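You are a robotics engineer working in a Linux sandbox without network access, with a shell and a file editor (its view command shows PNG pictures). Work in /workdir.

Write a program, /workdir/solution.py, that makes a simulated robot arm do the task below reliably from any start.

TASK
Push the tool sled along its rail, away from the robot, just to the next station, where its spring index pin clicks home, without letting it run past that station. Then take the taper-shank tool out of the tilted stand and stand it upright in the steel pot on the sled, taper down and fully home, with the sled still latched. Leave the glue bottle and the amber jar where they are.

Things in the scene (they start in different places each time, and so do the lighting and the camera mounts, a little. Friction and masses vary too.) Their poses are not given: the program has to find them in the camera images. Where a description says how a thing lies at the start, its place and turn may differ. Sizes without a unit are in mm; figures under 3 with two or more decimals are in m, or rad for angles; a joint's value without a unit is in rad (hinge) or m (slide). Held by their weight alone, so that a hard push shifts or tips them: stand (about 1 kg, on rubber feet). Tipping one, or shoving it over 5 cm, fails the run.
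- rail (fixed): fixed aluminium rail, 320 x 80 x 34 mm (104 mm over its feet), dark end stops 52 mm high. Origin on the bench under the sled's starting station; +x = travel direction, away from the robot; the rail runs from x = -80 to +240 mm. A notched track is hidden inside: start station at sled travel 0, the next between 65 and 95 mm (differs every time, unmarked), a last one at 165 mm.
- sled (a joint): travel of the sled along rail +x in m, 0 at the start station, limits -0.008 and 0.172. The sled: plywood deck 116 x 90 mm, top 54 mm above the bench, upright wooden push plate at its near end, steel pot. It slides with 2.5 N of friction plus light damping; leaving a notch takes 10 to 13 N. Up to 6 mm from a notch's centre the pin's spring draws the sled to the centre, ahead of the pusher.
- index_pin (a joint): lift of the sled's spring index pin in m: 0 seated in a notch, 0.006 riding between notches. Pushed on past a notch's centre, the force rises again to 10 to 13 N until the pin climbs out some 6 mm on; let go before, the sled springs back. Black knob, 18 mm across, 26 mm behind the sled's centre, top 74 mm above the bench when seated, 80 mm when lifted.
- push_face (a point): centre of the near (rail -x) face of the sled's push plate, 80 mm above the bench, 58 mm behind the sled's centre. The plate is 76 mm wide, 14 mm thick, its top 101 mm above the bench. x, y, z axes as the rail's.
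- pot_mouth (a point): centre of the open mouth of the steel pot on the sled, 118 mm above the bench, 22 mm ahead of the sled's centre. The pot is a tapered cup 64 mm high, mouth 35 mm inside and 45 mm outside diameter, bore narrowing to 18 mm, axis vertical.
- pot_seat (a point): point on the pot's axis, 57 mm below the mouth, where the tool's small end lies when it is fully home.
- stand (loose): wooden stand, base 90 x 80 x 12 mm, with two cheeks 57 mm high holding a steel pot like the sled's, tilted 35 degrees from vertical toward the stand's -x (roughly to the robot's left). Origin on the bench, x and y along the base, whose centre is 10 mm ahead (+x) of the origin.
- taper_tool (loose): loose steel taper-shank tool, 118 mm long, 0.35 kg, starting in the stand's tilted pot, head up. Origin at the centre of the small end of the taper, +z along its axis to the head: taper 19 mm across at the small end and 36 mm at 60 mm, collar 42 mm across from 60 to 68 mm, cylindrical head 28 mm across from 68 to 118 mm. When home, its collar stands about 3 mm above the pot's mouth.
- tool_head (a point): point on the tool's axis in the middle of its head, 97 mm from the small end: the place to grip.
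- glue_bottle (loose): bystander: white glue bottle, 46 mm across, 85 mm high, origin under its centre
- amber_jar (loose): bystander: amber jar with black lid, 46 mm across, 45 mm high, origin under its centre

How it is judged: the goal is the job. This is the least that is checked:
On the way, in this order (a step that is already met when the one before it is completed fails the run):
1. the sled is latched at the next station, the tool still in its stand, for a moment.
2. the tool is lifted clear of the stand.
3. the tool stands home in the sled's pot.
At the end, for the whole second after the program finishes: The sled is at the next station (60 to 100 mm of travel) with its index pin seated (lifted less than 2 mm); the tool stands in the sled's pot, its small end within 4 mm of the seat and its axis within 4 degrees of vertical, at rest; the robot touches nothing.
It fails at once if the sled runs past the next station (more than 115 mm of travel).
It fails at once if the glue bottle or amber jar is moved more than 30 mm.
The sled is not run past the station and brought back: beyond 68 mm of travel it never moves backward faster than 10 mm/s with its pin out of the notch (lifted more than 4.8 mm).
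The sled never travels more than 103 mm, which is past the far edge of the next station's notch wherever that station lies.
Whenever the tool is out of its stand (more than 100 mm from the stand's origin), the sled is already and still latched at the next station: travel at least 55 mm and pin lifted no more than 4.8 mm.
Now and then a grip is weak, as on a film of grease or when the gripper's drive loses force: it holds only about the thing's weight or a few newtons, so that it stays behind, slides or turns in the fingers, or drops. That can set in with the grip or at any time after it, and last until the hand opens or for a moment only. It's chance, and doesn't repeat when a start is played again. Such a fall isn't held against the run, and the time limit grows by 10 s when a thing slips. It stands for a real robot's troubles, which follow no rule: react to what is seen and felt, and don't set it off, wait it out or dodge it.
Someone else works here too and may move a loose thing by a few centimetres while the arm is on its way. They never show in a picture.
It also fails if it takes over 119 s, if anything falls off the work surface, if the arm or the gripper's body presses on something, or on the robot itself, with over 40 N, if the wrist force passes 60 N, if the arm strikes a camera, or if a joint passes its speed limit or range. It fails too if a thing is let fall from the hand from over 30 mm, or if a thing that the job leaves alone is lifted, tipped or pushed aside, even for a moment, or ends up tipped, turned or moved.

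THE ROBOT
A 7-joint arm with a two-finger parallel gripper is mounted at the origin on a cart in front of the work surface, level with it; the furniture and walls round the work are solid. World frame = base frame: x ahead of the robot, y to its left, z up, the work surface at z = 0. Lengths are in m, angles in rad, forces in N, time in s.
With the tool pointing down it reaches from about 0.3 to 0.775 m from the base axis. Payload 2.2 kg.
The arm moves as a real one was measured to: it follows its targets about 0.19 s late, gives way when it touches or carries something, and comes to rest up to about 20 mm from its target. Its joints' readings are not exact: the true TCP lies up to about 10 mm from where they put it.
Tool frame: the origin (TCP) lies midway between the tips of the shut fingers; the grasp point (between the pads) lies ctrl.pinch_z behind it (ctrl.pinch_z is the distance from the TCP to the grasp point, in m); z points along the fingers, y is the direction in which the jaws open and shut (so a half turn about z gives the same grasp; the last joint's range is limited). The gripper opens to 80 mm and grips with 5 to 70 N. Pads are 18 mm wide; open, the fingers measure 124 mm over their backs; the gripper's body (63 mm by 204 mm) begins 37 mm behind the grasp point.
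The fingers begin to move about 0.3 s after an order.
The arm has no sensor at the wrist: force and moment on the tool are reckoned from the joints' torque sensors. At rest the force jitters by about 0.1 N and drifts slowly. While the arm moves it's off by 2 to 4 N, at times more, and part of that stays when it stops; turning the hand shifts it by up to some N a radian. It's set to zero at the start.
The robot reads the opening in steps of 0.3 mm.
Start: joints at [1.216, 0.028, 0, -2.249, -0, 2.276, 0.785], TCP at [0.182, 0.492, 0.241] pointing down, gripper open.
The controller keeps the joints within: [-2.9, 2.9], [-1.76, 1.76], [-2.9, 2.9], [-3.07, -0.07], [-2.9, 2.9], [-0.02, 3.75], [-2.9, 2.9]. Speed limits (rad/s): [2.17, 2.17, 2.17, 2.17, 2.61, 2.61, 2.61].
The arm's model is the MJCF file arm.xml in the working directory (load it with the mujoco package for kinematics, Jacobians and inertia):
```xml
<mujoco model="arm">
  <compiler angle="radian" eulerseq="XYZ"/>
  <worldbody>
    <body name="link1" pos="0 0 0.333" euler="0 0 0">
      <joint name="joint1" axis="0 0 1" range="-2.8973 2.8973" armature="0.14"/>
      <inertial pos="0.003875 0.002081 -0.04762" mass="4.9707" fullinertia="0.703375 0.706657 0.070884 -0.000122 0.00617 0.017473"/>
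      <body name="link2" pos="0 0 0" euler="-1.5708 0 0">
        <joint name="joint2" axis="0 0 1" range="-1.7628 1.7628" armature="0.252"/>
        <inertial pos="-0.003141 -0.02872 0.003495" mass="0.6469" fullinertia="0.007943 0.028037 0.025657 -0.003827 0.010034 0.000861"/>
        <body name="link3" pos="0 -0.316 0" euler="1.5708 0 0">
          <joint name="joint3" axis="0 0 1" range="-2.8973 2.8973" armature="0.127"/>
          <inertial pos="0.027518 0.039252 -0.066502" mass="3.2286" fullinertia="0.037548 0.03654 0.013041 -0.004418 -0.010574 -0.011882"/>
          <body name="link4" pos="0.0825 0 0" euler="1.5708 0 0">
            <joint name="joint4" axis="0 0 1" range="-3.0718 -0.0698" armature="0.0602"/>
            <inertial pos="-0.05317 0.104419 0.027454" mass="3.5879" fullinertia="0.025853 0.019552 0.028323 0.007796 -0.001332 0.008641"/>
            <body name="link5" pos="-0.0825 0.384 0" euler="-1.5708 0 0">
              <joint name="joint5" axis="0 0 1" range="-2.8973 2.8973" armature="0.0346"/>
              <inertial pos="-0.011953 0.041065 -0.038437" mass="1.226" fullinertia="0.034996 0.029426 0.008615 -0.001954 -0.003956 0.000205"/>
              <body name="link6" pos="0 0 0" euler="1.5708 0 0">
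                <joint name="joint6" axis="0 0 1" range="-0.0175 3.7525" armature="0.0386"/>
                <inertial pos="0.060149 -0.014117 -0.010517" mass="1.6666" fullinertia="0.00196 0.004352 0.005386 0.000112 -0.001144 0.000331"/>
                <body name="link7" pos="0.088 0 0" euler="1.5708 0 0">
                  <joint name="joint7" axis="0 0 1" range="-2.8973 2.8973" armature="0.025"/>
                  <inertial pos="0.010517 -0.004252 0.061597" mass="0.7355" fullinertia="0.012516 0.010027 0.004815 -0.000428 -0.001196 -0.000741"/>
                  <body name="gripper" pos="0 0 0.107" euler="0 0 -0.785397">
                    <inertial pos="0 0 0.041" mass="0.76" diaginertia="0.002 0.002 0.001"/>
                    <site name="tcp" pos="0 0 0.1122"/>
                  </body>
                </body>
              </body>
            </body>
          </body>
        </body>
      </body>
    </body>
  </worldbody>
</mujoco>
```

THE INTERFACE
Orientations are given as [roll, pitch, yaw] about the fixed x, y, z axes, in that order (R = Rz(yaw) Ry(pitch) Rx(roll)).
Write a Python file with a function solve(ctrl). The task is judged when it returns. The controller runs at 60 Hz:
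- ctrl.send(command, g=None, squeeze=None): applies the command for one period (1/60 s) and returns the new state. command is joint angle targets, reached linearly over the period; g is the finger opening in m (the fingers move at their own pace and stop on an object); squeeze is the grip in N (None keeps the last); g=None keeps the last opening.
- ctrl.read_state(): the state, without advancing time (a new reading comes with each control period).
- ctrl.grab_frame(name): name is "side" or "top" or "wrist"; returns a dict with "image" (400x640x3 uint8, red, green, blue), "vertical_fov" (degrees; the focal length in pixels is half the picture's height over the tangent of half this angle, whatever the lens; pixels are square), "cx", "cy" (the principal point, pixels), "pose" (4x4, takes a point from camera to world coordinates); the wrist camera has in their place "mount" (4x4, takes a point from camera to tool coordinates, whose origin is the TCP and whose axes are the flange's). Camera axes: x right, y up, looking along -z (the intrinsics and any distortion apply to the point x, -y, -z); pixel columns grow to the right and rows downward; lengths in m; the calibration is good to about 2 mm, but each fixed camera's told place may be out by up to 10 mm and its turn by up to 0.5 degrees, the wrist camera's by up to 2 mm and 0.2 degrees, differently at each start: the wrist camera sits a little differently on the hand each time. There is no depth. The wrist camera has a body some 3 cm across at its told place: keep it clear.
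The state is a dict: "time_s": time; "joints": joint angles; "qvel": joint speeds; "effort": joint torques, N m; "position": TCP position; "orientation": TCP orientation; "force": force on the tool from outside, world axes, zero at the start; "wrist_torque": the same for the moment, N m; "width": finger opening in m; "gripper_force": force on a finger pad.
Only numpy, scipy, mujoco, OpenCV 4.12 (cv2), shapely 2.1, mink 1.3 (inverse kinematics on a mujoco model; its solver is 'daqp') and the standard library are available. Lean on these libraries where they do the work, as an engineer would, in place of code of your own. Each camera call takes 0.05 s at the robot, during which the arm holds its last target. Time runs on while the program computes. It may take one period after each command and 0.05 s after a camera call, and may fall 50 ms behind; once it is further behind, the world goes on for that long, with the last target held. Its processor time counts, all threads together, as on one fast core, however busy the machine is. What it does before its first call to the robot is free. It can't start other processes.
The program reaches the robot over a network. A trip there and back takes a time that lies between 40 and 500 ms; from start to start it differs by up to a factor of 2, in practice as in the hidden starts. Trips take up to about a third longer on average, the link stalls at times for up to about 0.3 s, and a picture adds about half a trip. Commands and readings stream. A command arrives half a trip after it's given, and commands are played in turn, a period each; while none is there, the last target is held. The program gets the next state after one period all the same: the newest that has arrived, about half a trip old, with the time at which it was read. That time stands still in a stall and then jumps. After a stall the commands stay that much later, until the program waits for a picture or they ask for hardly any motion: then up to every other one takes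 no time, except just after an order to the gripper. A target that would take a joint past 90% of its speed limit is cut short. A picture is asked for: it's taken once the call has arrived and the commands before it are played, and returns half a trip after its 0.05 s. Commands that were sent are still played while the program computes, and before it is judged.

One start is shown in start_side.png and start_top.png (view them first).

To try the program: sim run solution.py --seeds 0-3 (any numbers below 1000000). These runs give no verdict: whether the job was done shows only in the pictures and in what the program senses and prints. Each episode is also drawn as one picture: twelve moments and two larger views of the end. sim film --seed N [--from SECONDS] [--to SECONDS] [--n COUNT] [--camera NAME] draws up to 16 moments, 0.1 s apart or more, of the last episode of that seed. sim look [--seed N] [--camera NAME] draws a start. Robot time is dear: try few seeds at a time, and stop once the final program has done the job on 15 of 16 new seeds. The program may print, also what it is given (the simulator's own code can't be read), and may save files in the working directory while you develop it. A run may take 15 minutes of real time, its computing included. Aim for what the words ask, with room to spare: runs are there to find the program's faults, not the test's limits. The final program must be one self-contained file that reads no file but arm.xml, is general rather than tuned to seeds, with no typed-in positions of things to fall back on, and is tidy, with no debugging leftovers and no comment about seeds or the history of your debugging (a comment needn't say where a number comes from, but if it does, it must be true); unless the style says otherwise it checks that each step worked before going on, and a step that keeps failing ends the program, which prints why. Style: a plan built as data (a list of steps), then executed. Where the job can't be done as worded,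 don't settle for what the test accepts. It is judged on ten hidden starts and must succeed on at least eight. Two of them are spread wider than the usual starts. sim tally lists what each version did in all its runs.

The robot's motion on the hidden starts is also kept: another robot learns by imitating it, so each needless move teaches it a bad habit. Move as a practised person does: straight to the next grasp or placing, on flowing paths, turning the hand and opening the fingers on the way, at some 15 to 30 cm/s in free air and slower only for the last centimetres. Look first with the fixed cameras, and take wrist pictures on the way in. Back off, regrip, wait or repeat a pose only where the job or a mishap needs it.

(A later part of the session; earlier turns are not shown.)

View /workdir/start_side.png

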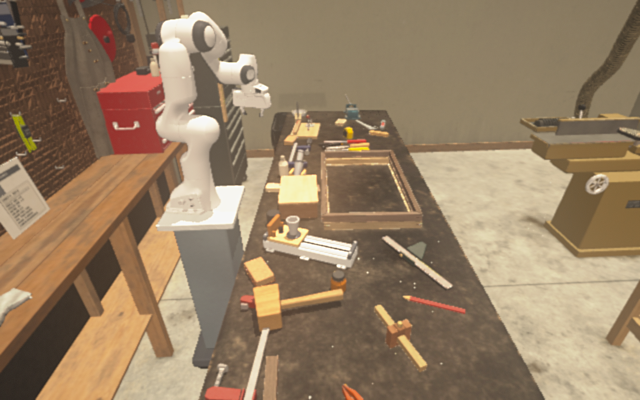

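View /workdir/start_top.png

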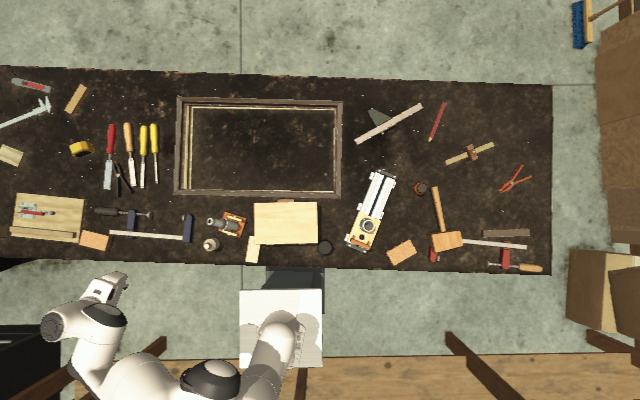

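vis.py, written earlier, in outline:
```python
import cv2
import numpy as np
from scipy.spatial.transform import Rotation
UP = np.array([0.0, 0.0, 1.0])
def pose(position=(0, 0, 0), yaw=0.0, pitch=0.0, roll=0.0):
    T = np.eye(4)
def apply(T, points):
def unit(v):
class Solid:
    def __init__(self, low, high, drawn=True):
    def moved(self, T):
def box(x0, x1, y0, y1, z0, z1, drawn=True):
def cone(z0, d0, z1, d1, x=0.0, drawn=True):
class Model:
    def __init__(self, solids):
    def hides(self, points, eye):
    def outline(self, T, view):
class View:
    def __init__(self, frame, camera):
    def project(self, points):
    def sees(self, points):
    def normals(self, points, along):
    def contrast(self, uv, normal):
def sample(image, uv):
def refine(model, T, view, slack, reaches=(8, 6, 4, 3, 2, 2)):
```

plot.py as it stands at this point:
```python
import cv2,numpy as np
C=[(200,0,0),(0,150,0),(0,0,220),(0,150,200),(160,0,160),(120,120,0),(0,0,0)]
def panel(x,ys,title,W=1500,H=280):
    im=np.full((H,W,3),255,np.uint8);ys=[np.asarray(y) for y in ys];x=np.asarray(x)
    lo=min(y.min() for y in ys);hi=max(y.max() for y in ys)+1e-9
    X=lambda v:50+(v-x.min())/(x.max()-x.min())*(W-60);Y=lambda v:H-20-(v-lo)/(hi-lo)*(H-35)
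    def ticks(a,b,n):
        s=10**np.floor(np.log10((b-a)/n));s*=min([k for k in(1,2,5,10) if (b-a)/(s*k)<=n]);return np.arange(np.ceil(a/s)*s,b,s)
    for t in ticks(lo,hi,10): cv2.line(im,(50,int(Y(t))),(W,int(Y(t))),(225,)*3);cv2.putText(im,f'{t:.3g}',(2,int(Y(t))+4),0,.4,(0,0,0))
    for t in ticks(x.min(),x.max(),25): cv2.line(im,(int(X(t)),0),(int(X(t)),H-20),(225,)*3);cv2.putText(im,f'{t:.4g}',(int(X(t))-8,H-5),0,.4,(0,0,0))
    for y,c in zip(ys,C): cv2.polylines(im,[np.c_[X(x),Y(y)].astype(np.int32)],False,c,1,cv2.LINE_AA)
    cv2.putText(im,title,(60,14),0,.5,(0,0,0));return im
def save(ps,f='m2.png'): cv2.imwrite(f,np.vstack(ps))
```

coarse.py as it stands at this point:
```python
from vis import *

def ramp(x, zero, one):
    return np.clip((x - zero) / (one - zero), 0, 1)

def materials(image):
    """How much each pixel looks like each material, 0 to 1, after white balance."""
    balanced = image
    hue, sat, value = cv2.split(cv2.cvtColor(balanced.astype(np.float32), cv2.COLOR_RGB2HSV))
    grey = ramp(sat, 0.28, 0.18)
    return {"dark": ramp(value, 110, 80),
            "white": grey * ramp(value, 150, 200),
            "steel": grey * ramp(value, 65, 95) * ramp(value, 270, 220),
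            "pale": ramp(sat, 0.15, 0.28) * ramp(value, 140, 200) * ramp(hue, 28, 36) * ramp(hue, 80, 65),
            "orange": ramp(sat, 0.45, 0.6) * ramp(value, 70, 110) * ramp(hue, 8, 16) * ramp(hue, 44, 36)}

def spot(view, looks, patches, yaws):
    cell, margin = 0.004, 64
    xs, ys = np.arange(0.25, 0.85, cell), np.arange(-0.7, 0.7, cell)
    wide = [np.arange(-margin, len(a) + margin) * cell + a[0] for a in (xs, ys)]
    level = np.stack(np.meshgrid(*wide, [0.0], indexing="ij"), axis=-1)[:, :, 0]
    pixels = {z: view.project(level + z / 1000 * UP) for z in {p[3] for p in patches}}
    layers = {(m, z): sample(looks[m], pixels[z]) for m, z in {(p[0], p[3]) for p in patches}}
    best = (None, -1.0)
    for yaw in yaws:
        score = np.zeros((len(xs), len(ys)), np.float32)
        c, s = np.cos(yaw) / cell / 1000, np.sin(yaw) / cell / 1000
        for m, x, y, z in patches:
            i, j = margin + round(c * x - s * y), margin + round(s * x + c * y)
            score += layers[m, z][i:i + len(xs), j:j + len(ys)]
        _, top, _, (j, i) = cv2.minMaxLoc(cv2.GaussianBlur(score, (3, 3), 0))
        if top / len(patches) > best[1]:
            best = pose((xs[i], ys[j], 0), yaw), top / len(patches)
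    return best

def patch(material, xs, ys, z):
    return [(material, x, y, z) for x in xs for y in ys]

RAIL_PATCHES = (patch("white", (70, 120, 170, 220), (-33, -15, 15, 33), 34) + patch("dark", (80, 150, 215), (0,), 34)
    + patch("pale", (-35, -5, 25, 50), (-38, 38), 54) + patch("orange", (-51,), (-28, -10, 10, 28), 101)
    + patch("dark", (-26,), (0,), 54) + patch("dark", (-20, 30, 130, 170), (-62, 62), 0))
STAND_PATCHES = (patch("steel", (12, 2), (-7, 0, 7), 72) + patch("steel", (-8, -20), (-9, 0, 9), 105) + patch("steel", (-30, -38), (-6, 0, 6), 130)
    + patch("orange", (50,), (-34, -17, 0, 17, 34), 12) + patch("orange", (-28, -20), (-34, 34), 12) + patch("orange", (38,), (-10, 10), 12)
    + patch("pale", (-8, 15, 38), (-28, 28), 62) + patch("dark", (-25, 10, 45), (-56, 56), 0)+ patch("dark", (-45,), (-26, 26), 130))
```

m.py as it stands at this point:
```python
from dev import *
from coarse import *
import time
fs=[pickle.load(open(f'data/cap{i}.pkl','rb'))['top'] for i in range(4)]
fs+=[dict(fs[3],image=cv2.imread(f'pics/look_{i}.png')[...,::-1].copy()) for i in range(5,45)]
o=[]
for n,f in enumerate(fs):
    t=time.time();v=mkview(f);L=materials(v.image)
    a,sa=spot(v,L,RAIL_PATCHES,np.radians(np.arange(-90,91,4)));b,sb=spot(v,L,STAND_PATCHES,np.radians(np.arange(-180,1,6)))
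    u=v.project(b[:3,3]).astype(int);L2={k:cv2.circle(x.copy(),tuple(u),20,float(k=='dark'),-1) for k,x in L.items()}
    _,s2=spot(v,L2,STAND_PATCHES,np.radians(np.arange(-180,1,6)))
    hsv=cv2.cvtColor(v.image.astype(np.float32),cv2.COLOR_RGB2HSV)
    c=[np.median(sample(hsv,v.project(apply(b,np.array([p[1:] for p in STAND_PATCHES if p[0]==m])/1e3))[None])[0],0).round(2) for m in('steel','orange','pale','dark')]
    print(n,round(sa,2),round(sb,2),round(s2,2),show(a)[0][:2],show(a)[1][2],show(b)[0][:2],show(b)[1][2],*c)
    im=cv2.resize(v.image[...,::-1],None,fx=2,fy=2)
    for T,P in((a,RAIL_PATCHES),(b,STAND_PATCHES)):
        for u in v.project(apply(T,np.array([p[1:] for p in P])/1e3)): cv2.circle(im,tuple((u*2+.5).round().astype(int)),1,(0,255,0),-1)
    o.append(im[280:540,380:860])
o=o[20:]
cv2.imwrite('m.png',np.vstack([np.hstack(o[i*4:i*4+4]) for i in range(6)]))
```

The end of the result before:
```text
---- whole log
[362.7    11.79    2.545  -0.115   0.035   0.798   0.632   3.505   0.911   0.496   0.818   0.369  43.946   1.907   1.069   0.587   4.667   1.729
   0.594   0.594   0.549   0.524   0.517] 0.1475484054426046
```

```bash
cd /workdir; cat > head.py <<'E'
"""Push the sled to its next station, then move the taper tool from its stand into the sled's pot.

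The top camera finds things roughly; wrist pictures, matched to edge models, fix them relative to
the hand. The station is found by feel. PLAN, at the end of the file, lists the steps.
"""
from collections import deque, namedtuple

import cv2
import mink
import mujoco
import numpy as np
from scipy.spatial.transform import Rotation

DT = 1 / 60
UP = np.array([0.0, 0.0, 1.0])
E
cat > body.py <<'E'


# ---------------------------------------------------------------- the things (sizes in mm)

def patch(material, xs, ys, z):
    return [(material, x, y, z) for x in xs for y in ys]


TOOL = Model([cone(0, 19, 60, 36), cone(60, 42, 68, 42), cone(68, 28, 118, 28), cone(118, 14, 118.2, 14)])
POT = cone(-7, 27, 57, 45)
STAND_SEAT = pose((0.021, 0, 0.045), pitch=-np.radians(35))
SLED_SEAT = pose((0.022, 0, 0.061))
EMPTY_STAND = Model([box(-35, 55, -40, 40, 1, 12), box(-15, 45, 24, 33, 12, 62),
                     box(-15, 45, -33, -24, 12, 62), POT.moved(STAND_SEAT)])
STAND = Model(EMPTY_STAND.solids + [s.moved(STAND_SEAT) for s in TOOL.solids])
SLED = Model([box(-58, 58, -45, 45, 42, 54), box(-58, -44, -38, 38, 54, 101), POT.moved(SLED_SEAT),
              cone(118, 35, 118.2, 35, x=22), cone(54, 50, 57, 50, x=22), cone(64, 18, 72, 18, x=-26)])

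RAIL_PATCHES = (patch("white", (70, 120, 170, 220), (-33, -15, 15, 33), 34)
                + patch("pale", (-35, -5, 25, 50), (-38, 38), 54)
                + patch("orange", (-51,), (-28, -10, 10, 28), 101)
                + patch("dark", (80, 150, 215), (0,), 34) + patch("dark", (-26,), (0,), 54)
                + patch("dark", (-20, 30, 130, 170), (-62, 62), 0))
STAND_PATCHES = (patch("steel", (12, 2), (-7, 0, 7), 72) + patch("steel", (-8, -20), (-9, 0, 9), 105)
                 + patch("steel", (-30, -38), (-6, 0, 6), 130) + patch("pale", (-8, 15, 38), (-28, 28), 62)
                 + patch("orange", (50,), (-34, -17, 0, 17, 34), 12)
                 + patch("orange", (-28, -20), (-34, 34), 12) + patch("orange", (38,), (-10, 10), 12)
                 + patch("dark", (-25, 10, 45), (-56, 56), 0) + patch("dark", (-45,), (-26, 26), 130))

PUSH_FACE = -0.058
STATION_RANGE = (0.065, 0.095)
POT_DEPTH = 0.057
TOOL_WEIGHT = 3.4
GRIP_POINT = 0.095
HEAD_WIDTH = 0.028


# ---------------------------------------------------------------- the arm

def hand_pose(h):
    """The TCP's frame for h = (x, y, z, yaw, tilt); tilt leans the hand over toward its camera."""
    return pose(h[:3], h[3], h[4], np.pi)


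def hand(position, yaw, tilt=0.0):
    """A hand placing, with its yaw on the turn that the last joint can reach."""
    middle = np.arctan2(position[1], position[0]) + np.pi / 4
    return np.r_[position, middle + (yaw - middle + np.pi) % (2 * np.pi) - np.pi, tilt]


def shifted(h, offset):
    return h + np.r_[offset, 0, 0]


class Arm:
    """Streams smooth hand paths, aiming the targets ahead of the arm's sag, friction and lag."""

    JOINT_STIFFNESS = np.diag([40.0, 30, 50, 25, 35, 25, 10])
    HAND_STIFFNESS = np.diag([400.0, 400, 400, 15, 15, 15])
    FRICTION = np.array([0.6, 0.55, 0.5, 0.8, 0.55, 0.7, 0.35])
    SAG = 2.6
    LEAD = 0.1
    TURN_RATE = 1.1

    def __init__(self, ctrl):
        self.ctrl = ctrl
        self.state = ctrl.read_state()
        self.model = mujoco.MjModel.from_xml_path("arm.xml")
        self.config = mink.Configuration(self.model)
        self.reach = mink.FrameTask("tcp", "site", position_cost=1.0, orientation_cost=0.3)
        self.posture = mink.PostureTask(self.model, cost=[0, 0, 0.01, 0, 0, 0, 0])
        self.posture.set_target(np.zeros(7))
        self.limits = [mink.ConfigurationLimit(self.model, min_distance_from_limits=0.08)]
        self.q = np.array(self.state["joints"])
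        _, tilt, yaw = self.state["orientation"]
        self.h = hand(self.state["position"], yaw, tilt)
        self.rub, self.ahead = np.zeros(7), np.zeros(7)
        self.load, self.opening, self.squeeze = 0.0, None, None
        self.recent = deque([self.state], maxlen=40)

    @property
    def tcp(self):
        return pose(self.state["position"], *self.state["orientation"][::-1])

    def solve(self, h, q, rounds=1):
        self.config.update(q)
        self.reach.set_target(mink.SE3.from_matrix(hand_pose(h)))
        for _ in range(rounds):
            step = mink.solve_ik(self.config, [self.reach, self.posture], 1.0, "daqp", 1e-4, limits=self.limits)
            self.config.integrate_inplace(step / max(1.0, np.abs(step).max() / 0.3), 1.0)
        return self.config.q.copy()

    def can_reach(self, h):
        q = self.solve(h, np.array([np.arctan2(h[1], h[0]), 0.4, 0, -1.9, 0, 2.3, 0]), rounds=16)
        return np.abs(self.reach.compute_error(self.config)).max() < 2e-3 and q[3] < -0.75

    def step(self, h):
        """Send one period's target."""
        q = self.solve(h, self.q)
        change, self.q, self.h = q - self.q, q, h
        self.rub = np.clip(self.rub + change / 0.002, -1, 1)
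        J, data, body = np.zeros((6, 7)), self.config.data, self.model.body("gripper").id
        mujoco.mj_jacBody(self.model, data, J[:3], J[3:], body)
        lever = h[:3] - data.xpos[body]
        weight = np.r_[(self.SAG + self.load) * UP, np.cross(lever, self.load * UP)]
        stiffness = self.JOINT_STIFFNESS + J.T @ self.HAND_STIFFNESS @ J
        ahead = np.linalg.solve(stiffness, self.FRICTION * self.rub + J.T @ weight) + self.LEAD * change / DT
        self.ahead += 0.25 * (ahead - self.ahead)
        self.state = self.ctrl.send(q + self.ahead, self.opening, self.squeeze)
        if self.state["time_s"] > self.recent[-1]["time_s"]:
            self.recent.append(self.state)

    def path(self, legs, blend=0.5):
        """Hand placings, one a period, along straight legs (end, speed) with rounded corners and ends."""
        points = [self.h[None]]
        for end, speed in legs:
            start = points[-1][-1]
            seconds = max(np.linalg.norm((end - start)[:3]) / speed,
                          np.linalg.norm((end - start)[3:]) / self.TURN_RATE)
            points.append(np.linspace(start, end, int(seconds / DT) + 2)[1:])
        window = np.hanning(round(blend / DT))
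        padded = np.pad(np.vstack(points), ((len(window) - 1,) * 2, (0, 0)), mode="edge")
        return np.column_stack([np.convolve(c, window / window.sum(), "valid") for c in padded.T])

    def move(self, legs, blend=0.5, watch=None):
        """Follow the legs; watch is called every period and stops the move by returning True."""
        for h in self.path(legs, blend):
            before = self.h
            self.step(h)
            if watch and watch():
                speed = h - before
                for share in np.linspace(1, 0, 15):
                    self.step(self.h + share * speed)
                return False
        return True

    def hold(self, seconds, until=None):
        for _ in range(round(seconds / DT)):
            self.step(self.h)
            if until and until():
                return True
        return False

    def lately(self, key, seconds):
        """The readings of the last so many seconds."""
        return np.array([s[key] for s in self.recent if s["time_s"] >= self.state["time_s"] - seconds])

    def steady(self, key, seconds, tolerance):
        readings = self.lately(key, seconds)
        return len(readings) > 0.5 * seconds / DT and np.ptp(readings, axis=0).max() < tolerance

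    def look(self, name):
        if name != "wrist":
            frame = self.ctrl.grab_frame(name)
            return View(frame, frame["pose"])
        self.hold(0.2)
        frame = self.ctrl.grab_frame(name)
        self.state = self.ctrl.read_state()
        return View(frame, self.tcp @ frame["mount"])


# ---------------------------------------------------------------- the steps

class Setback(Exception):
    """A step did not work."""


FAST, BRISK, SLOW = 0.28, 0.15, 0.06
OPEN = 0.064
UPRIGHT_SLACK = np.array([0.02, 0.02, 0.008, 0.02, 0.02, 0.2])


def heading(v):
    return np.arctan2(v[1], v[0])


def turned(T, angles):
    return [T @ pose(yaw=a) for a in np.radians(angles)]


class Job:
    """What is known of the scene, and the steps that act on it."""

    def __init__(self, ctrl):
        self.arm = Arm(ctrl)
        self.pinch = ctrl.pinch_z
        self.sled = self.stand = self.tool = self.held = None
        self.exit = []

    def go(self, legs, **options):
        """Move along the legs, after those by which the last step asked to be left."""
        legs, self.exit = self.exit + legs, []
        return self.arm.move(legs, **options)

    def survey(self):
        view = self.arm.look("top")
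        looks = materials(view.image)
        self.sled, rail_score = spot(view, looks, RAIL_PATCHES, np.radians(np.arange(-90, 91, 4)))
        self.stand, stand_score = spot(view, looks, STAND_PATCHES, np.radians(np.arange(-180, 1, 6)))
        print(f"top view: rail {rail_score:.2f}, stand {stand_score:.2f}")
        if min(rail_score, stand_score) < 0.45:
            raise Setback("the top camera does not show the rail and the stand")

    def pusher(self, travel, height=0.074):
        """The hand placing at which the shut fingers have pushed the sled so far from where it is."""
        return hand(apply(self.sled, np.array([PUSH_FACE - 0.009 + travel, 0, height])), heading(self.sled[:, 0]))

    def sight_sled(self):
        arm = self.arm
        arm.opening, arm.squeeze = 0.0, 30
        end = self.pusher(-0.018, 0.155)
        via = (arm.h + end) / 2
        via[:2] *= max(1.0, 0.38 / np.linalg.norm(via[:2]))
        via[2] = max(arm.h[2], end[2])
        self.go([(via, FAST), (end, FAST)], blend=0.7)
        sled, score = search(SLED, turned(self.sled, (-3, 0, 3)), arm.look("wrist"), 0.04, UPRIGHT_SLACK)
        print(f"sled fit {score:.2f}")
        if score < 0.3:
            raise Setback("the wrist camera does not show the sled")
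        self.sled = pose(sled[:3, 3], heading(sled[:, 0]))

    def push(self):
        """Push briskly to just short of the nearest possible station, then feel for the notch."""
        arm, ahead = self.arm, self.sled[:3, 0]
        start = self.pusher(0.0)
        trace = []

        def feel():
            trace.append(((arm.state["position"] - start[:3]) @ ahead, -arm.state["force"] @ ahead))

        self.go([(self.pusher(-0.018), BRISK), (self.pusher(0.005), SLOW), (self.pusher(0.05), 0.045)],
                blend=0.3, watch=feel)
        target, sliding = 0.05, None
        for _ in range(round(15 / DT)):
            travel, force = np.array(trace).T
            lead = target - travel[-1]
            target += DT * (0.02 if lead < 0.018 else 0.004)
            arm.step(self.pusher(target))
            feel()
            if travel[-1] > STATION_RANGE[1] + 0.005 or target > STATION_RANGE[1] + 0.025:
                break
            if travel[-1] > STATION_RANGE[0] - 0.008 and arm.steady("position", 0.2, 0.0004):
                sliding = np.median(force[(travel > travel[-1] - 0.028) & (travel < travel[-1] - 0.008)])
                if force[-6:].mean() > sliding + 1.5:
                    print(f"notch felt at {1000 * travel[-1]:.0f} mm")
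                    self.exit = [(self.pusher(travel[-1] - 0.012, 0.08), BRISK),
                                 (self.pusher(travel[-1] - 0.015, 0.19), FAST)]
                    self.sled = self.sled @ pose((travel[-1], 0, 0))
                    return
        raise Setback("the sled's pin was not felt to drop into a notch")

    def grasp_for(self, tool):
        """The hand placing that grips the head as nearly along the tool as the arm can reach."""
        axis = tool[:3, 2]
        for tilt in np.arccos(axis[2]) - np.radians([0, 8, 16, 24, 32]):
            h = hand(apply(tool, GRIP_POINT * UP), heading(axis), tilt)
            h = shifted(h, self.pinch * hand_pose(h)[:3, 2])
            if self.arm.can_reach(shifted(h, 0.09 * axis)):
                return h
        raise Setback("the tool is out of reach")

    def sight_tool(self):
        arm = self.arm
        for _ in range(3):
            grasp = self.grasp_for(self.stand @ STAND_SEAT)
            end = shifted(grasp, -0.085 * hand_pose(grasp)[:3, 2])
            legs = [(end, FAST)]
            if self.exit and np.linalg.norm((end - arm.h)[:3]) > 0.2:
                via = end + 0.25 * (self.exit[-1][0] - end)
                via[2] = end[2] + 0.02
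                legs.insert(0, (via, FAST))

            def open_when_clear():
                if arm.h[2] > 0.13:
                    arm.opening = OPEN

            self.go(legs, watch=open_when_clear)
            view = arm.look("wrist")
            stand, score = search(STAND, turned(self.stand, range(-18, 19, 6)), view, 0.07, UPRIGHT_SLACK)
            moved = np.linalg.norm(apply(stand @ STAND_SEAT, GRIP_POINT * UP) - apply(self.stand @ STAND_SEAT, GRIP_POINT * UP))
            print(f"stand fit {score:.2f}, {1000 * moved:.0f} mm from where expected")
            if score < 0.4:
                raise Setback("the wrist camera does not show the tool in its stand")
            self.stand = stand
            view.blockers = [(EMPTY_STAND, stand)]
            self.tool, _ = refine(TOOL, stand @ STAND_SEAT, view, np.array([.002, .002, .001, .02, .02, 0]), (3, 2, 2))
            return

    def grip(self):
        arm = self.arm
        grasp = self.grasp_for(self.tool)
        inward = hand_pose(grasp)[:3, 2]
        self.go([(shifted(grasp, -0.05 * inward), BRISK), (shifted(grasp, -0.02 * inward), 0.1), (grasp, SLOW)], blend=0.35)
        arm.opening, arm.squeeze = 0.0, 60
        arm.hold(2.5, until=lambda: arm.state["width"] < OPEN - 0.01 and arm.steady("width", 0.1, 0.0005))
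        self.held = np.linalg.inv(arm.tcp) @ self.tool
        print("held", self.held[:3, 3], self.held[:3, 2], arm.state["width"])
        if not self.holding():
            raise Setback("the fingers missed the tool's head")

    def holding(self):
        return abs(self.arm.state["width"] - HEAD_WIDTH) < 0.004

    def placing(self, yaw, height):
        """The hand placing that holds the tool upright, its small end so high above the pot's seat."""
        axis = self.held[:3, 2]
        h = hand(apply(self.sled @ SLED_SEAT, height * UP), yaw, -np.arctan2(axis[0], -axis[2]))
        return shifted(h, -hand_pose(h)[:3, :3] @ self.held[:3, 3])

    def carry(self):
        arm = self.arm
        out = shifted(arm.h, 0.07 * self.tool[:3, 2])
        yaw = arm.h[3] + heading(self.sled[:, 3]) - heading(arm.h)
        end = self.placing(yaw, POT_DEPTH + 0.035)
        via = out + 0.25 * (end - out)
        via[2] = max(out[2], end[2]) + 0.01
        arm.load = TOOL_WEIGHT
        if not self.go([(shifted(arm.h, 0.015 * self.tool[:3, 2]), SLOW), (out, BRISK), (via, FAST), (end, FAST)],
                       watch=lambda: not self.holding()):
            raise Setback("the tool slipped out of the fingers")

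    def sight_pot(self):
        arm = self.arm
        view = arm.look("wrist")
        tool, tool_score = refine(TOOL, arm.tcp @ self.held, view, np.array([.003, .002, .01, .03, .1, 0]))
        view.blockers = [(TOOL, tool)]
        sled, score = search(SLED, [self.sled], view, 0.025, UPRIGHT_SLACK)
        print(f"tool fit {tool_score:.2f}, sled fit {score:.2f}", sled[:3, 3] - self.sled[:3, 3])
        self.held = np.linalg.inv(arm.tcp) @ tool
        print("held", self.held[:3, 3], self.held[:3, 2])
        self.sled = sled

    def insert(self):
        arm = self.arm
        yaw = arm.h[3]
        self.go([(self.placing(yaw, POT_DEPTH + 0.012), 0.1), (self.placing(yaw, 0.02), 0.1),
                 (self.placing(yaw, -0.002), 0.04)], blend=0.3)
        arm.load = 0.0
        arm.hold(1.5, until=lambda: arm.steady("position", 0.15, 0.0004))
        gap = (arm.tcp @ self.held)[:3, 3] - (self.sled @ SLED_SEAT)[:3, 3]
        print("gap", gap)
        if gap[2] > 0.008:
            raise Setback("the tool did not go home")

    def release(self):
        arm = self.arm
        arm.opening = OPEN
        if not arm.hold(2.5, until=lambda: arm.state["width"] > HEAD_WIDTH + 0.004):
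            raise Setback("the fingers did not open")
        self.go([(shifted(arm.h, -0.08 * arm.tcp[:3, 2]), BRISK)], blend=0.4)

    def inspect(self):
        view = self.arm.look("wrist")


Step = namedtuple("Step", "name action resume")

PLAN = [
    Step("survey", Job.survey, "survey"),
    Step("sight sled", Job.sight_sled, None),
    Step("push", Job.push, None),
    Step("sight tool", Job.sight_tool, None),
    Step("grip", Job.grip, None),
    Step("carry", Job.carry, None),
    Step("sight pot", Job.sight_pot, None),
    Step("insert", Job.insert, None),
    Step("release", Job.release, None),
    Step("inspect", Job.inspect, None),
]


def solve(ctrl):
    job = Job(ctrl)
    for step in PLAN:
        try:
            step.action(job)
        except Setback as e:
            print(step.name, e)
            return
E
cat > wrap.py <<'E'


# ---- development recorder
import pickle as _pk, os as _os, time as _tm, traceback as _tb
_solve = solve
class _Rec:
    def __init__(s, c): s.c = c; s.log = []; s.pics = []; s.pinch_z = c.pinch_z; s.job = None; s.tag = ''
    def read_state(s): return s.c.read_state()
    def send(s, q, g=None, squeeze=None):
        g = _hook(s, g)
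        st = s.c.send(q, g, squeeze); s.log.append(dict(st, cmd=np.array(q), g=g, h=s.job.arm.h.copy(), qd=s.job.arm.q.copy(), tag=s.tag)); return st
    def grab_frame(s, n):
        f = s.c.grab_frame(n); j = s.job
        s.pics.append(dict(f, name=n, state=s.c.read_state(), tag=s.tag, h=j.arm.h.copy(), know={k: (None if v is None else v.copy()) for k, v in vars(j).items() if k in ('sled', 'stand', 'tool', 'held')})); return f
def _hook(s, g): return g
def solve(ctrl):
    r = _Rec(ctrl); init = Job.__init__
    def _init(j, c): init(j, c); r.job = j
    Job.__init__ = _init
    def wrapstep(st):
        def act(j):
            r.tag = st.name
            try: return st.action(j)
            finally:
                a = j.arm; print(f"  [{a.state['time_s']:.1f}] {st.name} err", ((a.state['position'] - a.h[:3]) * 1e3).round(1), 'w', round(a.state['width'] * 1e3, 1))
        return st._replace(action=act)
    for L in (PLAN, globals().get('RECOVERY', [])): L[:] = [wrapstep(st) for st in L]
    np.set_printoptions(precision=4, suppress=True)
    try: _solve(r)
    except Exception: print(_tb.format_exc())
    n = 'data/r%d.pkl' % (_tm.time_ns() // 1000 % 10**11); print(n)
    _pk.dump((r.log, r.pics), open(n, 'wb'))
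E
python - <<'E'
s=open('coarse.py').read()
s=s.replace("    balanced = image\n","""    pixels = image[::4, ::4].reshape(-1, 3)
    bench = np.median(pixels[(pixels.max(axis=1) > 35) & (pixels.max(axis=1) < 95)], axis=0)
    balanced = image * (np.array([1.15, 1.0, 0.85]) * bench.mean() / bench)
""")
s=s.replace("""        score = np.zeros((len(xs), len(ys)), np.float32)
""","""        sums = {m: np.zeros((len(xs), len(ys)), np.float32) for m in counts}
""").replace("score += layers","sums[m] += layers").replace("""        _, top, _, (j, i) = cv2.minMaxLoc(cv2.GaussianBlur(score, (3, 3), 0))
        if top / len(patches) > best[1]:
            best = pose((xs[i], ys[j], 0), yaw), top / len(patches)
    return best""","""        score = np.prod([sums[m] / counts[m] for m in counts], axis=0)
        _, top, _, (j, i) = cv2.minMaxLoc(cv2.GaussianBlur(score, (3, 3), 0))
        if top > best[1]:
            best = pose((xs[i], ys[j], 0), yaw), top
    return best[0], best[1] ** (1 / len(counts))""").replace("    best = (None","    counts = Counter(p[0] for p in patches)\n    best = (None").replace("from vis import *","from vis import *\nfrom collections import Counter")
open('coarse.py','w').write(s)
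E
python m.py | cut -c1-70
cat > build.sh <<'E'
(cat head.py | sed 's/import deque/import Counter, deque/'; sed -n '/^def pose/,$p' vis.py | sed '1i\\n'; sed -n '/^def ramp/,/^def patch/p' coarse.py | sed '$d' | sed '1i\\n'; cat body.py) > solution.py
cat solution.py wrap.py > t.py
E
sh build.sh
```

```text
0 0.6 0.67 0.41 [ 438. -280.] -6.0 [442. 160.] -90.0 [ 44.51   0.18 17
1 0.61 0.77 0.37 [ 450. -344.] -14.0 [402. 204.] -96.0 [ 39.85   0.15 
2 0.68 0.78 0.37 [ 426. -348.] -46.0 [674. 180.] -138.0 [ 40.74   0.11
3 0.76 0.79 0.41 [ 450. -416.] -26.0 [614.  56.] -102.0 [ 22.07   0.12
4 0.47 0.62 0.32 [ 330. -316.] -30.0 [398. 212.] -96.0 [ 26.19   0.12 
5 0.48 0.64 0.31 [ 378. -332.] -22.0 [418. 228.] -114.0 [ 25.68   0.18
6 0.77 0.71 0.38 [ 462. -400.] -34.0 [650.  52.] -96.0 [ 18.24   0.11 
7 0.73 0.78 0.41 [ 458. -284.] -14.0 [462. 220.] -96.0 [ 44.63   0.13 
8 0.5 0.64 0.29 [ 422. -308.] -34.0 [638. 140.] -132.0 [ 37.16   0.16 
9 0.67 0.78 0.42 [ 378. -360.] -14.0 [422. 176.] -120.0 [ 46.5    0.12
10 0.62 0.71 0.37 [ 470. -324.] -18.0 [434. 260.] -96.0 [ 33.57   0.14
11 0.85 0.75 0.4 [ 426. -324.] -38.0 [626. 180.] -108.0 [ 38.05   0.13
12 0.55 0.76 0.35 [ 414. -292.] -42.0 [642. 180.] -114.0 [ 58.24   0.0
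13 0.68 0.74 0.42 [ 470. -316.] -14.0 [470. 244.] -78.0 [ 60.17   0.1 
14 0.63 0.78 0.38 [ 370. -336.] -10.0 [394. 212.] -114.0 [ 31.51   0.1
15 0.67 0.76 0.43 [ 386. -316.] -26.0 [426. 244.] -78.0 [ 40.55   0.14
16 0.5 0.74 0.37 [ 474. -380.] -14.0 [446. 172.] -84.0 [ 55.46   0.13 
17 0.8 0.61 0.44 [ 470. -356.] -14.0 [458. 144.] -84.0 [ 34.87   0.23 
18 0.61 0.78 0.35 [ 450. -372.] -42.0 [618.  52.] -102.0 [ 44.95   0.1
19 0.64 0.74 0.37 [ 430. -292.] -18.0 [426. 244.] -96.0 [ 41.41   0.16
20 0.86 0.7 0.47 [ 382. -304.] -14.0 [438. 216.] -102.0 [ 37.37   0.1 
21 0.5 0.6 0.33 [ 426. -300.] -22.0 [454. 224.] -84.0 [ 34.94   0.12 1
22 0.36 0.59 0.32 [ 350. -296.] -18.0 [386. 240.] -114.0 [ 37.86   0.1
23 0.86 0.79 0.45 [ 450. -300.] -18.0 [470. 212.] -96.0 [ 29.31   0.18
24 0.46 0.69 0.33 [ 438. -388.] -30.0 [630. 144.] -108.0 [ 31.86   0.1
25 0.77 0.67 0.4 [ 446. -396.] -34.0 [630.  92.] -96.0 [ 27.79   0.16 
26 0.6 0.79 0.38 [ 362. -308.] -14.0 [406. 196.] -102.0 [ 43.55   0.06
27 0.7 0.75 0.45 [ 414. -284.] -14.0 [366. 288.] -102.0 [ 50.86   0.1 
28 0.59 0.76 0.34 [ 470. -324.] -46.0 [674. 164.] -102.0 [ 31.16   0.0
29 0.57 0.76 0.35 [ 450. -400.] -34.0 [594.  64.] -102.0 [ 38.5    0.1
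30 0.73 0.75 0.41 [ 370. -312.] -18.0 [442. 220.] -90.0 [ 38.91   0.09
31 0.5 0.66 0.34 [ 362. -348.] -34.0 [626. 116.] -114.0 [ 39.78   0.17
32 0.8 0.79 0.39 [ 418. -356.] -42.0 [682.  84.] -114.0 [ 45.16   0.07
33 0.66 0.8 0.4 [ 410. -336.] -18.0 [402. 180.] -114.0 [ 42.66   0.05 
34 0.44 0.69 0.32 [ 366. -328.] -10.0 [406. 224.] -84.0 [ 38.58   0.2 
35 0.55 0.72 0.29 [ 422. -300.] -22.0 [626. 240.] -120.0 [ 45.74   0.1
36 0.72 0.82 0.4 [ 450. -380.] -30.0 [606.  84.] -114.0 [ 44.88   0.15
37 0.59 0.7 0.39 [ 430. -320.] -10.0 [418. 148.] -90.0 [ 44.76   0.1  
38 0.62 0.75 0.37 [ 334. -352.] -18.0 [414. 188.] -120.0 [ 46.92   0.1
39 0.56 0.75 0.34 [ 458. -384.] -38.0 [698. 100.] -108.0 [ 44.58   0.1
40 0.6 0.82 0.33 [ 354. -352.] -50.0 [622. 120.] -138.0 [ 47.3    0.11
41 0.8 0.77 0.49 [ 438. -312.] -6.0 [414. 212.] -72.0 [ 34.58   0.14 1
42 0.73 0.78 0.39 [ 390. -340.] -38.0 [626. 128.] -102.0 [ 36.39   0.1
43 0.51 0.65 0.35 [ 470. -368.] -22.0 [610. 160.] -84.0 [ 32.99   0.19
```

```bash
cd /workdir; python - <<'E'
s=open('coarse.py').read()
a=s.index("    pixels = image[::4");b=s.index("    hue, sat")
s=s[:a]+s[b:]
s=s.replace("balanced.astype","image.astype").replace(", after white balance","").replace('ramp(sat, 0.28, 0.18)','ramp(sat, 0.3, 0.2)').replace("ramp(hue, 28, 36)","ramp(hue, 26, 33)").replace("ramp(sat, 0.15, 0.28)","ramp(sat, 0.1, 0.22)").replace("ramp(sat, 0.45, 0.6)","ramp(sat, 0.42, 0.56)")
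s=s.replace("np.prod([sums[m] / counts[m] for m in counts], axis=0)","sum(np.sqrt(sums[m] * counts[m]) for m in counts) / len(patches)").replace("best[0], best[1] ** (1 / len(counts))","best[0], best[1] ** 2")
open('coarse.py','w').write(s)
E
python m.py | cut -c1-60 | paste - -; sh build.sh; sim run t.py --seeds 0-1
```

```text
0 0.88 0.82 0.61 [ 438. -288.] -2.0 [442. 160.] -90.0 [ 44.5	1 0.89 0.89 0.53 [ 450. -344.] -14.0 [402. 204.] -102.0 [ 39
2 0.92 0.91 0.51 [ 426. -348.] -46.0 [674. 180.] -138.0 [ 40	3 0.91 0.91 0.51 [ 450. -412.] -26.0 [614.  56.] -102.0 [ 22
4 0.91 0.89 0.46 [ 326. -320.] -26.0 [398. 212.] -102.0 [ 26	5 0.9 0.87 0.51 [ 382. -328.] -22.0 [418. 228.] -114.0 [ 25.
6 0.93 0.87 0.54 [ 462. -400.] -34.0 [650.  52.] -96.0 [ 18.	7 0.93 0.86 0.54 [ 458. -288.] -14.0 [462. 220.] -102.0 [ 45
8 0.91 0.9 0.48 [ 426. -300.] -34.0 [638. 136.] -132.0 [ 37.	9 0.91 0.86 0.48 [ 378. -356.] -14.0 [422. 176.] -120.0 [ 46
10 0.88 0.89 0.57 [ 466. -328.] -14.0 [434. 264.] -96.0 [ 32	11 0.94 0.86 0.51 [ 426. -320.] -38.0 [626. 184.] -108.0 [ 3
12 0.89 0.88 0.47 [ 406. -300.] -38.0 [642. 180.] -114.0 [ 5	13 0.87 0.85 0.55 [ 470. -316.] -14.0 [470. 244.] -78.0 [ 60
14 0.92 0.85 0.55 [ 370. -336.] -10.0 [394. 212.] -114.0 [ 3	15 0.83 0.87 0.49 [ 386. -316.] -26.0 [426. 244.] -78.0 [ 40
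16 0.92 0.89 0.55 [ 470. -384.] -14.0 [442. 172.] -78.0 [ 56	17 0.94 0.68 0.5 [ 470. -360.] -14.0 [458. 148.] -90.0 [ 34.
18 0.93 0.89 0.52 [ 446. -372.] -42.0 [622.  52.] -102.0 [ 4	19 0.93 0.89 0.55 [ 430. -292.] -18.0 [426. 244.] -96.0 [ 41
20 0.88 0.79 0.51 [ 378. -308.] -14.0 [438. 216.] -102.0 [ 3	21 0.88 0.82 0.49 [ 426. -304.] -22.0 [454. 224.] -84.0 [ 34
22 0.76 0.84 0.48 [ 346. -304.] -14.0 [386. 240.] -114.0 [ 3	23 0.92 0.84 0.51 [ 450. -296.] -22.0 [470. 212.] -96.0 [ 29
24 0.9 0.9 0.48 [ 442. -388.] -30.0 [634. 148.] -114.0 [ 32.	25 0.87 0.83 0.47 [ 442. -396.] -34.0 [630.  96.] -96.0 [ 27
26 0.86 0.9 0.55 [ 362. -308.] -14.0 [406. 196.] -102.0 [ 43	27 0.88 0.87 0.54 [ 414. -284.] -14.0 [366. 292.] -102.0 [ 5
28 0.87 0.86 0.45 [ 466. -324.] -46.0 [674. 164.] -102.0 [ 3	29 0.9 0.92 0.54 [ 450. -404.] -34.0 [594.  68.] -102.0 [ 37
30 0.87 0.88 0.46 [ 370. -312.] -18.0 [442. 220.] -90.0 [ 38	31 0.84 0.88 0.44 [ 358. -348.] -34.0 [626. 116.] -114.0 [ 3
32 0.95 0.89 0.51 [ 418. -356.] -42.0 [682.  84.] -114.0 [ 4	33 0.83 0.89 0.5 [ 410. -344.] -14.0 [402. 180.] -114.0 [ 42
34 0.91 0.85 0.58 [ 366. -328.] -10.0 [406. 224.] -84.0 [ 38	35 0.88 0.87 0.48 [ 422. -300.] -22.0 [626. 240.] -126.0 [ 4
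36 0.91 0.93 0.51 [ 450. -384.] -30.0 [606.  84.] -114.0 [ 4	37 0.9 0.87 0.61 [ 430. -320.] -10.0 [418. 148.] -90.0 [ 44.
38 0.94 0.9 0.51 [ 334. -352.] -18.0 [414. 188.] -120.0 [ 46	39 0.94 0.89 0.55 [ 458. -384.] -38.0 [694. 100.] -108.0 [ 4
40 0.89 0.92 0.48 [ 358. -352.] -50.0 [622. 120.] -138.0 [ 4	41 0.91 0.87 0.58 [ 438. -312.] -6.0 [418. 212.] -78.0 [ 34.
42 0.93 0.86 0.49 [ 390. -340.] -38.0 [630. 128.] -102.0 [ 3	43 0.91 0.91 0.54 [ 470. -368.] -22.0 [610. 160.] -90.0 [ 33
seed 0: ran (32.18 s, 0.48 s of it while the program computed)
  peaks (forces smoothed over 0.04 s; joint_speed as a share of its limit): {'wrist_N': 17.81, 'joint_speed': 0.45}
  printed:
    top view: rail 0.92, stand 0.91
      [0.0] survey err [0. 0. 0.] w 80.4
    sled fit 0.57
      [5.6] sight sled err [ 2.9 -5.  -3.9] w 0.3
    notch felt at 89 mm
      [12.7] push err [-13.8  13.9  -1.3] w 0.3
    stand fit 0.65, 16 mm from where expected
      [17.2] sight tool err [ 3.8  0.9 -3.3] w 64.2
    held [-0.053   0.0032  0.0682] [ 0.5335  0.0011 -0.8458] 0.027216
      [20.1] grip err [-0.7  4.  -3.5] w 27.2
      [23.8] carry err [ 45.2 134.    1.5] w 27.2
    tool fit 0.73, sled fit 0.54 [-0.0011 -0.0014 -0.0011]
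    held [-0.0523  0.0024  0.0672] [ 0.5459 -0.0115 -0.8378]
      [24.9] sight pot err [ 1.3 -2.8 -2.6] w 27.2
    gap [-0.0037 -0.0039  0.0027]
      [27.3] insert err [-3.8 -3.1  4.6] w 27.2
      [29.4] release err [ 42.3 -12.1 -66.5] w 64.2
      [30.6] inspect err [-0.7  0.9  2.4] w 64.2
    data/r14637996097.pkl
seed 1: ran (27.1 s, 0.52 s of it while the program computed)
  peaks (forces smoothed over 0.04 s; joint_speed as a share of its limit): {'wrist_N': 17.48, 'joint_speed': 0.36}
  printed:
    top view: rail 0.88, stand 0.82
      [0.0] survey err [0. 0. 0.] w 80.4
    sled fit 0.52
      [5.0] sight sled err [ 2.6 -5.6 -4.4] w 0.3
    notch felt at 75 mm
      [10.4] push err [-19.   -0.2  -2.3] w 0.3
    stand fit 0.85, 34 mm from where expected
      [14.3] sight tool err [ 4.1  1.  -4.2] w 64.2
    held [-0.0029  0.0013  0.083 ] [ 0.0041 -0.0021 -1.    ] 0.026892000000000003
      [17.1] grip err [-1.1  0.1 -4.1] w 26.9
      [20.1] carry err [-17.3  54.9   2.2] w 26.9
    tool fit 0.41, sled fit 0.76 [ 0.0014 -0.0006 -0.0003]
    held [-0.0028  0.0003  0.0812] [ 0.0424 -0.0114 -0.999 ]
      [21.0] sight pot err [ 4.  -2.4 -5.6] w 26.9
    gap [-0.003  -0.0077  0.0046]
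      [23.1] insert err [-3.2 -7.1  6.6] w 26.9
      [24.7] release err [  3.    0.2 -66.1] w 64.2
      [25.6] inspect err [ 3.3 -0.9  4. ] w 64.2
    data/r14632906886.pkl
seed 0 drawn, picture: /workdir/pics/film_7_0.png
seed 1 drawn, picture: /workdir/pics/film_7_1.png
2 run
```

View /workdir/pics/film_7_0.png

```bash
cd /workdir; cat > rv.py <<'E'
import sys,pickle,cv2,numpy as np
from plot import *
def load(n): return pickle.load(open(n if n.startswith('data') else f'data/{n}.pkl','rb'))
if __name__=='__main__':
    rows=[];ps=[]
    for n in sys.argv[1:]:
        log,pics=load(n);ims=[cv2.putText(p['image'][...,::-1].copy(),p['tag'],(5,20),0,.7,(0,255,0),2) for p in pics[1:]]
        rows+=ims+[ims[0]*0]*(-len(ims)%4)
        A=lambda k:np.array([l[k] for l in log]);t=A('time_s')
        ps+=[panel(t,A('force').T,'force',H=200),panel(t,np.c_[A('position'),A('width')].T,'pos',H=200),panel(t,[np.linalg.norm(A('qvel'),axis=1),A('gripper_force')/60],'qvel, grip',H=160)]
    cv2.imwrite('m.png',cv2.resize(np.vstack([np.hstack(rows[i:i+4]) for i in range(0,len(rows),4)]),None,fx=.75,fy=.75,interpolation=cv2.INTER_AREA));save(ps)
E
python rv.py r14637996097 r14632906886
```

View /workdir/m.png

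View /workdir/m2.png

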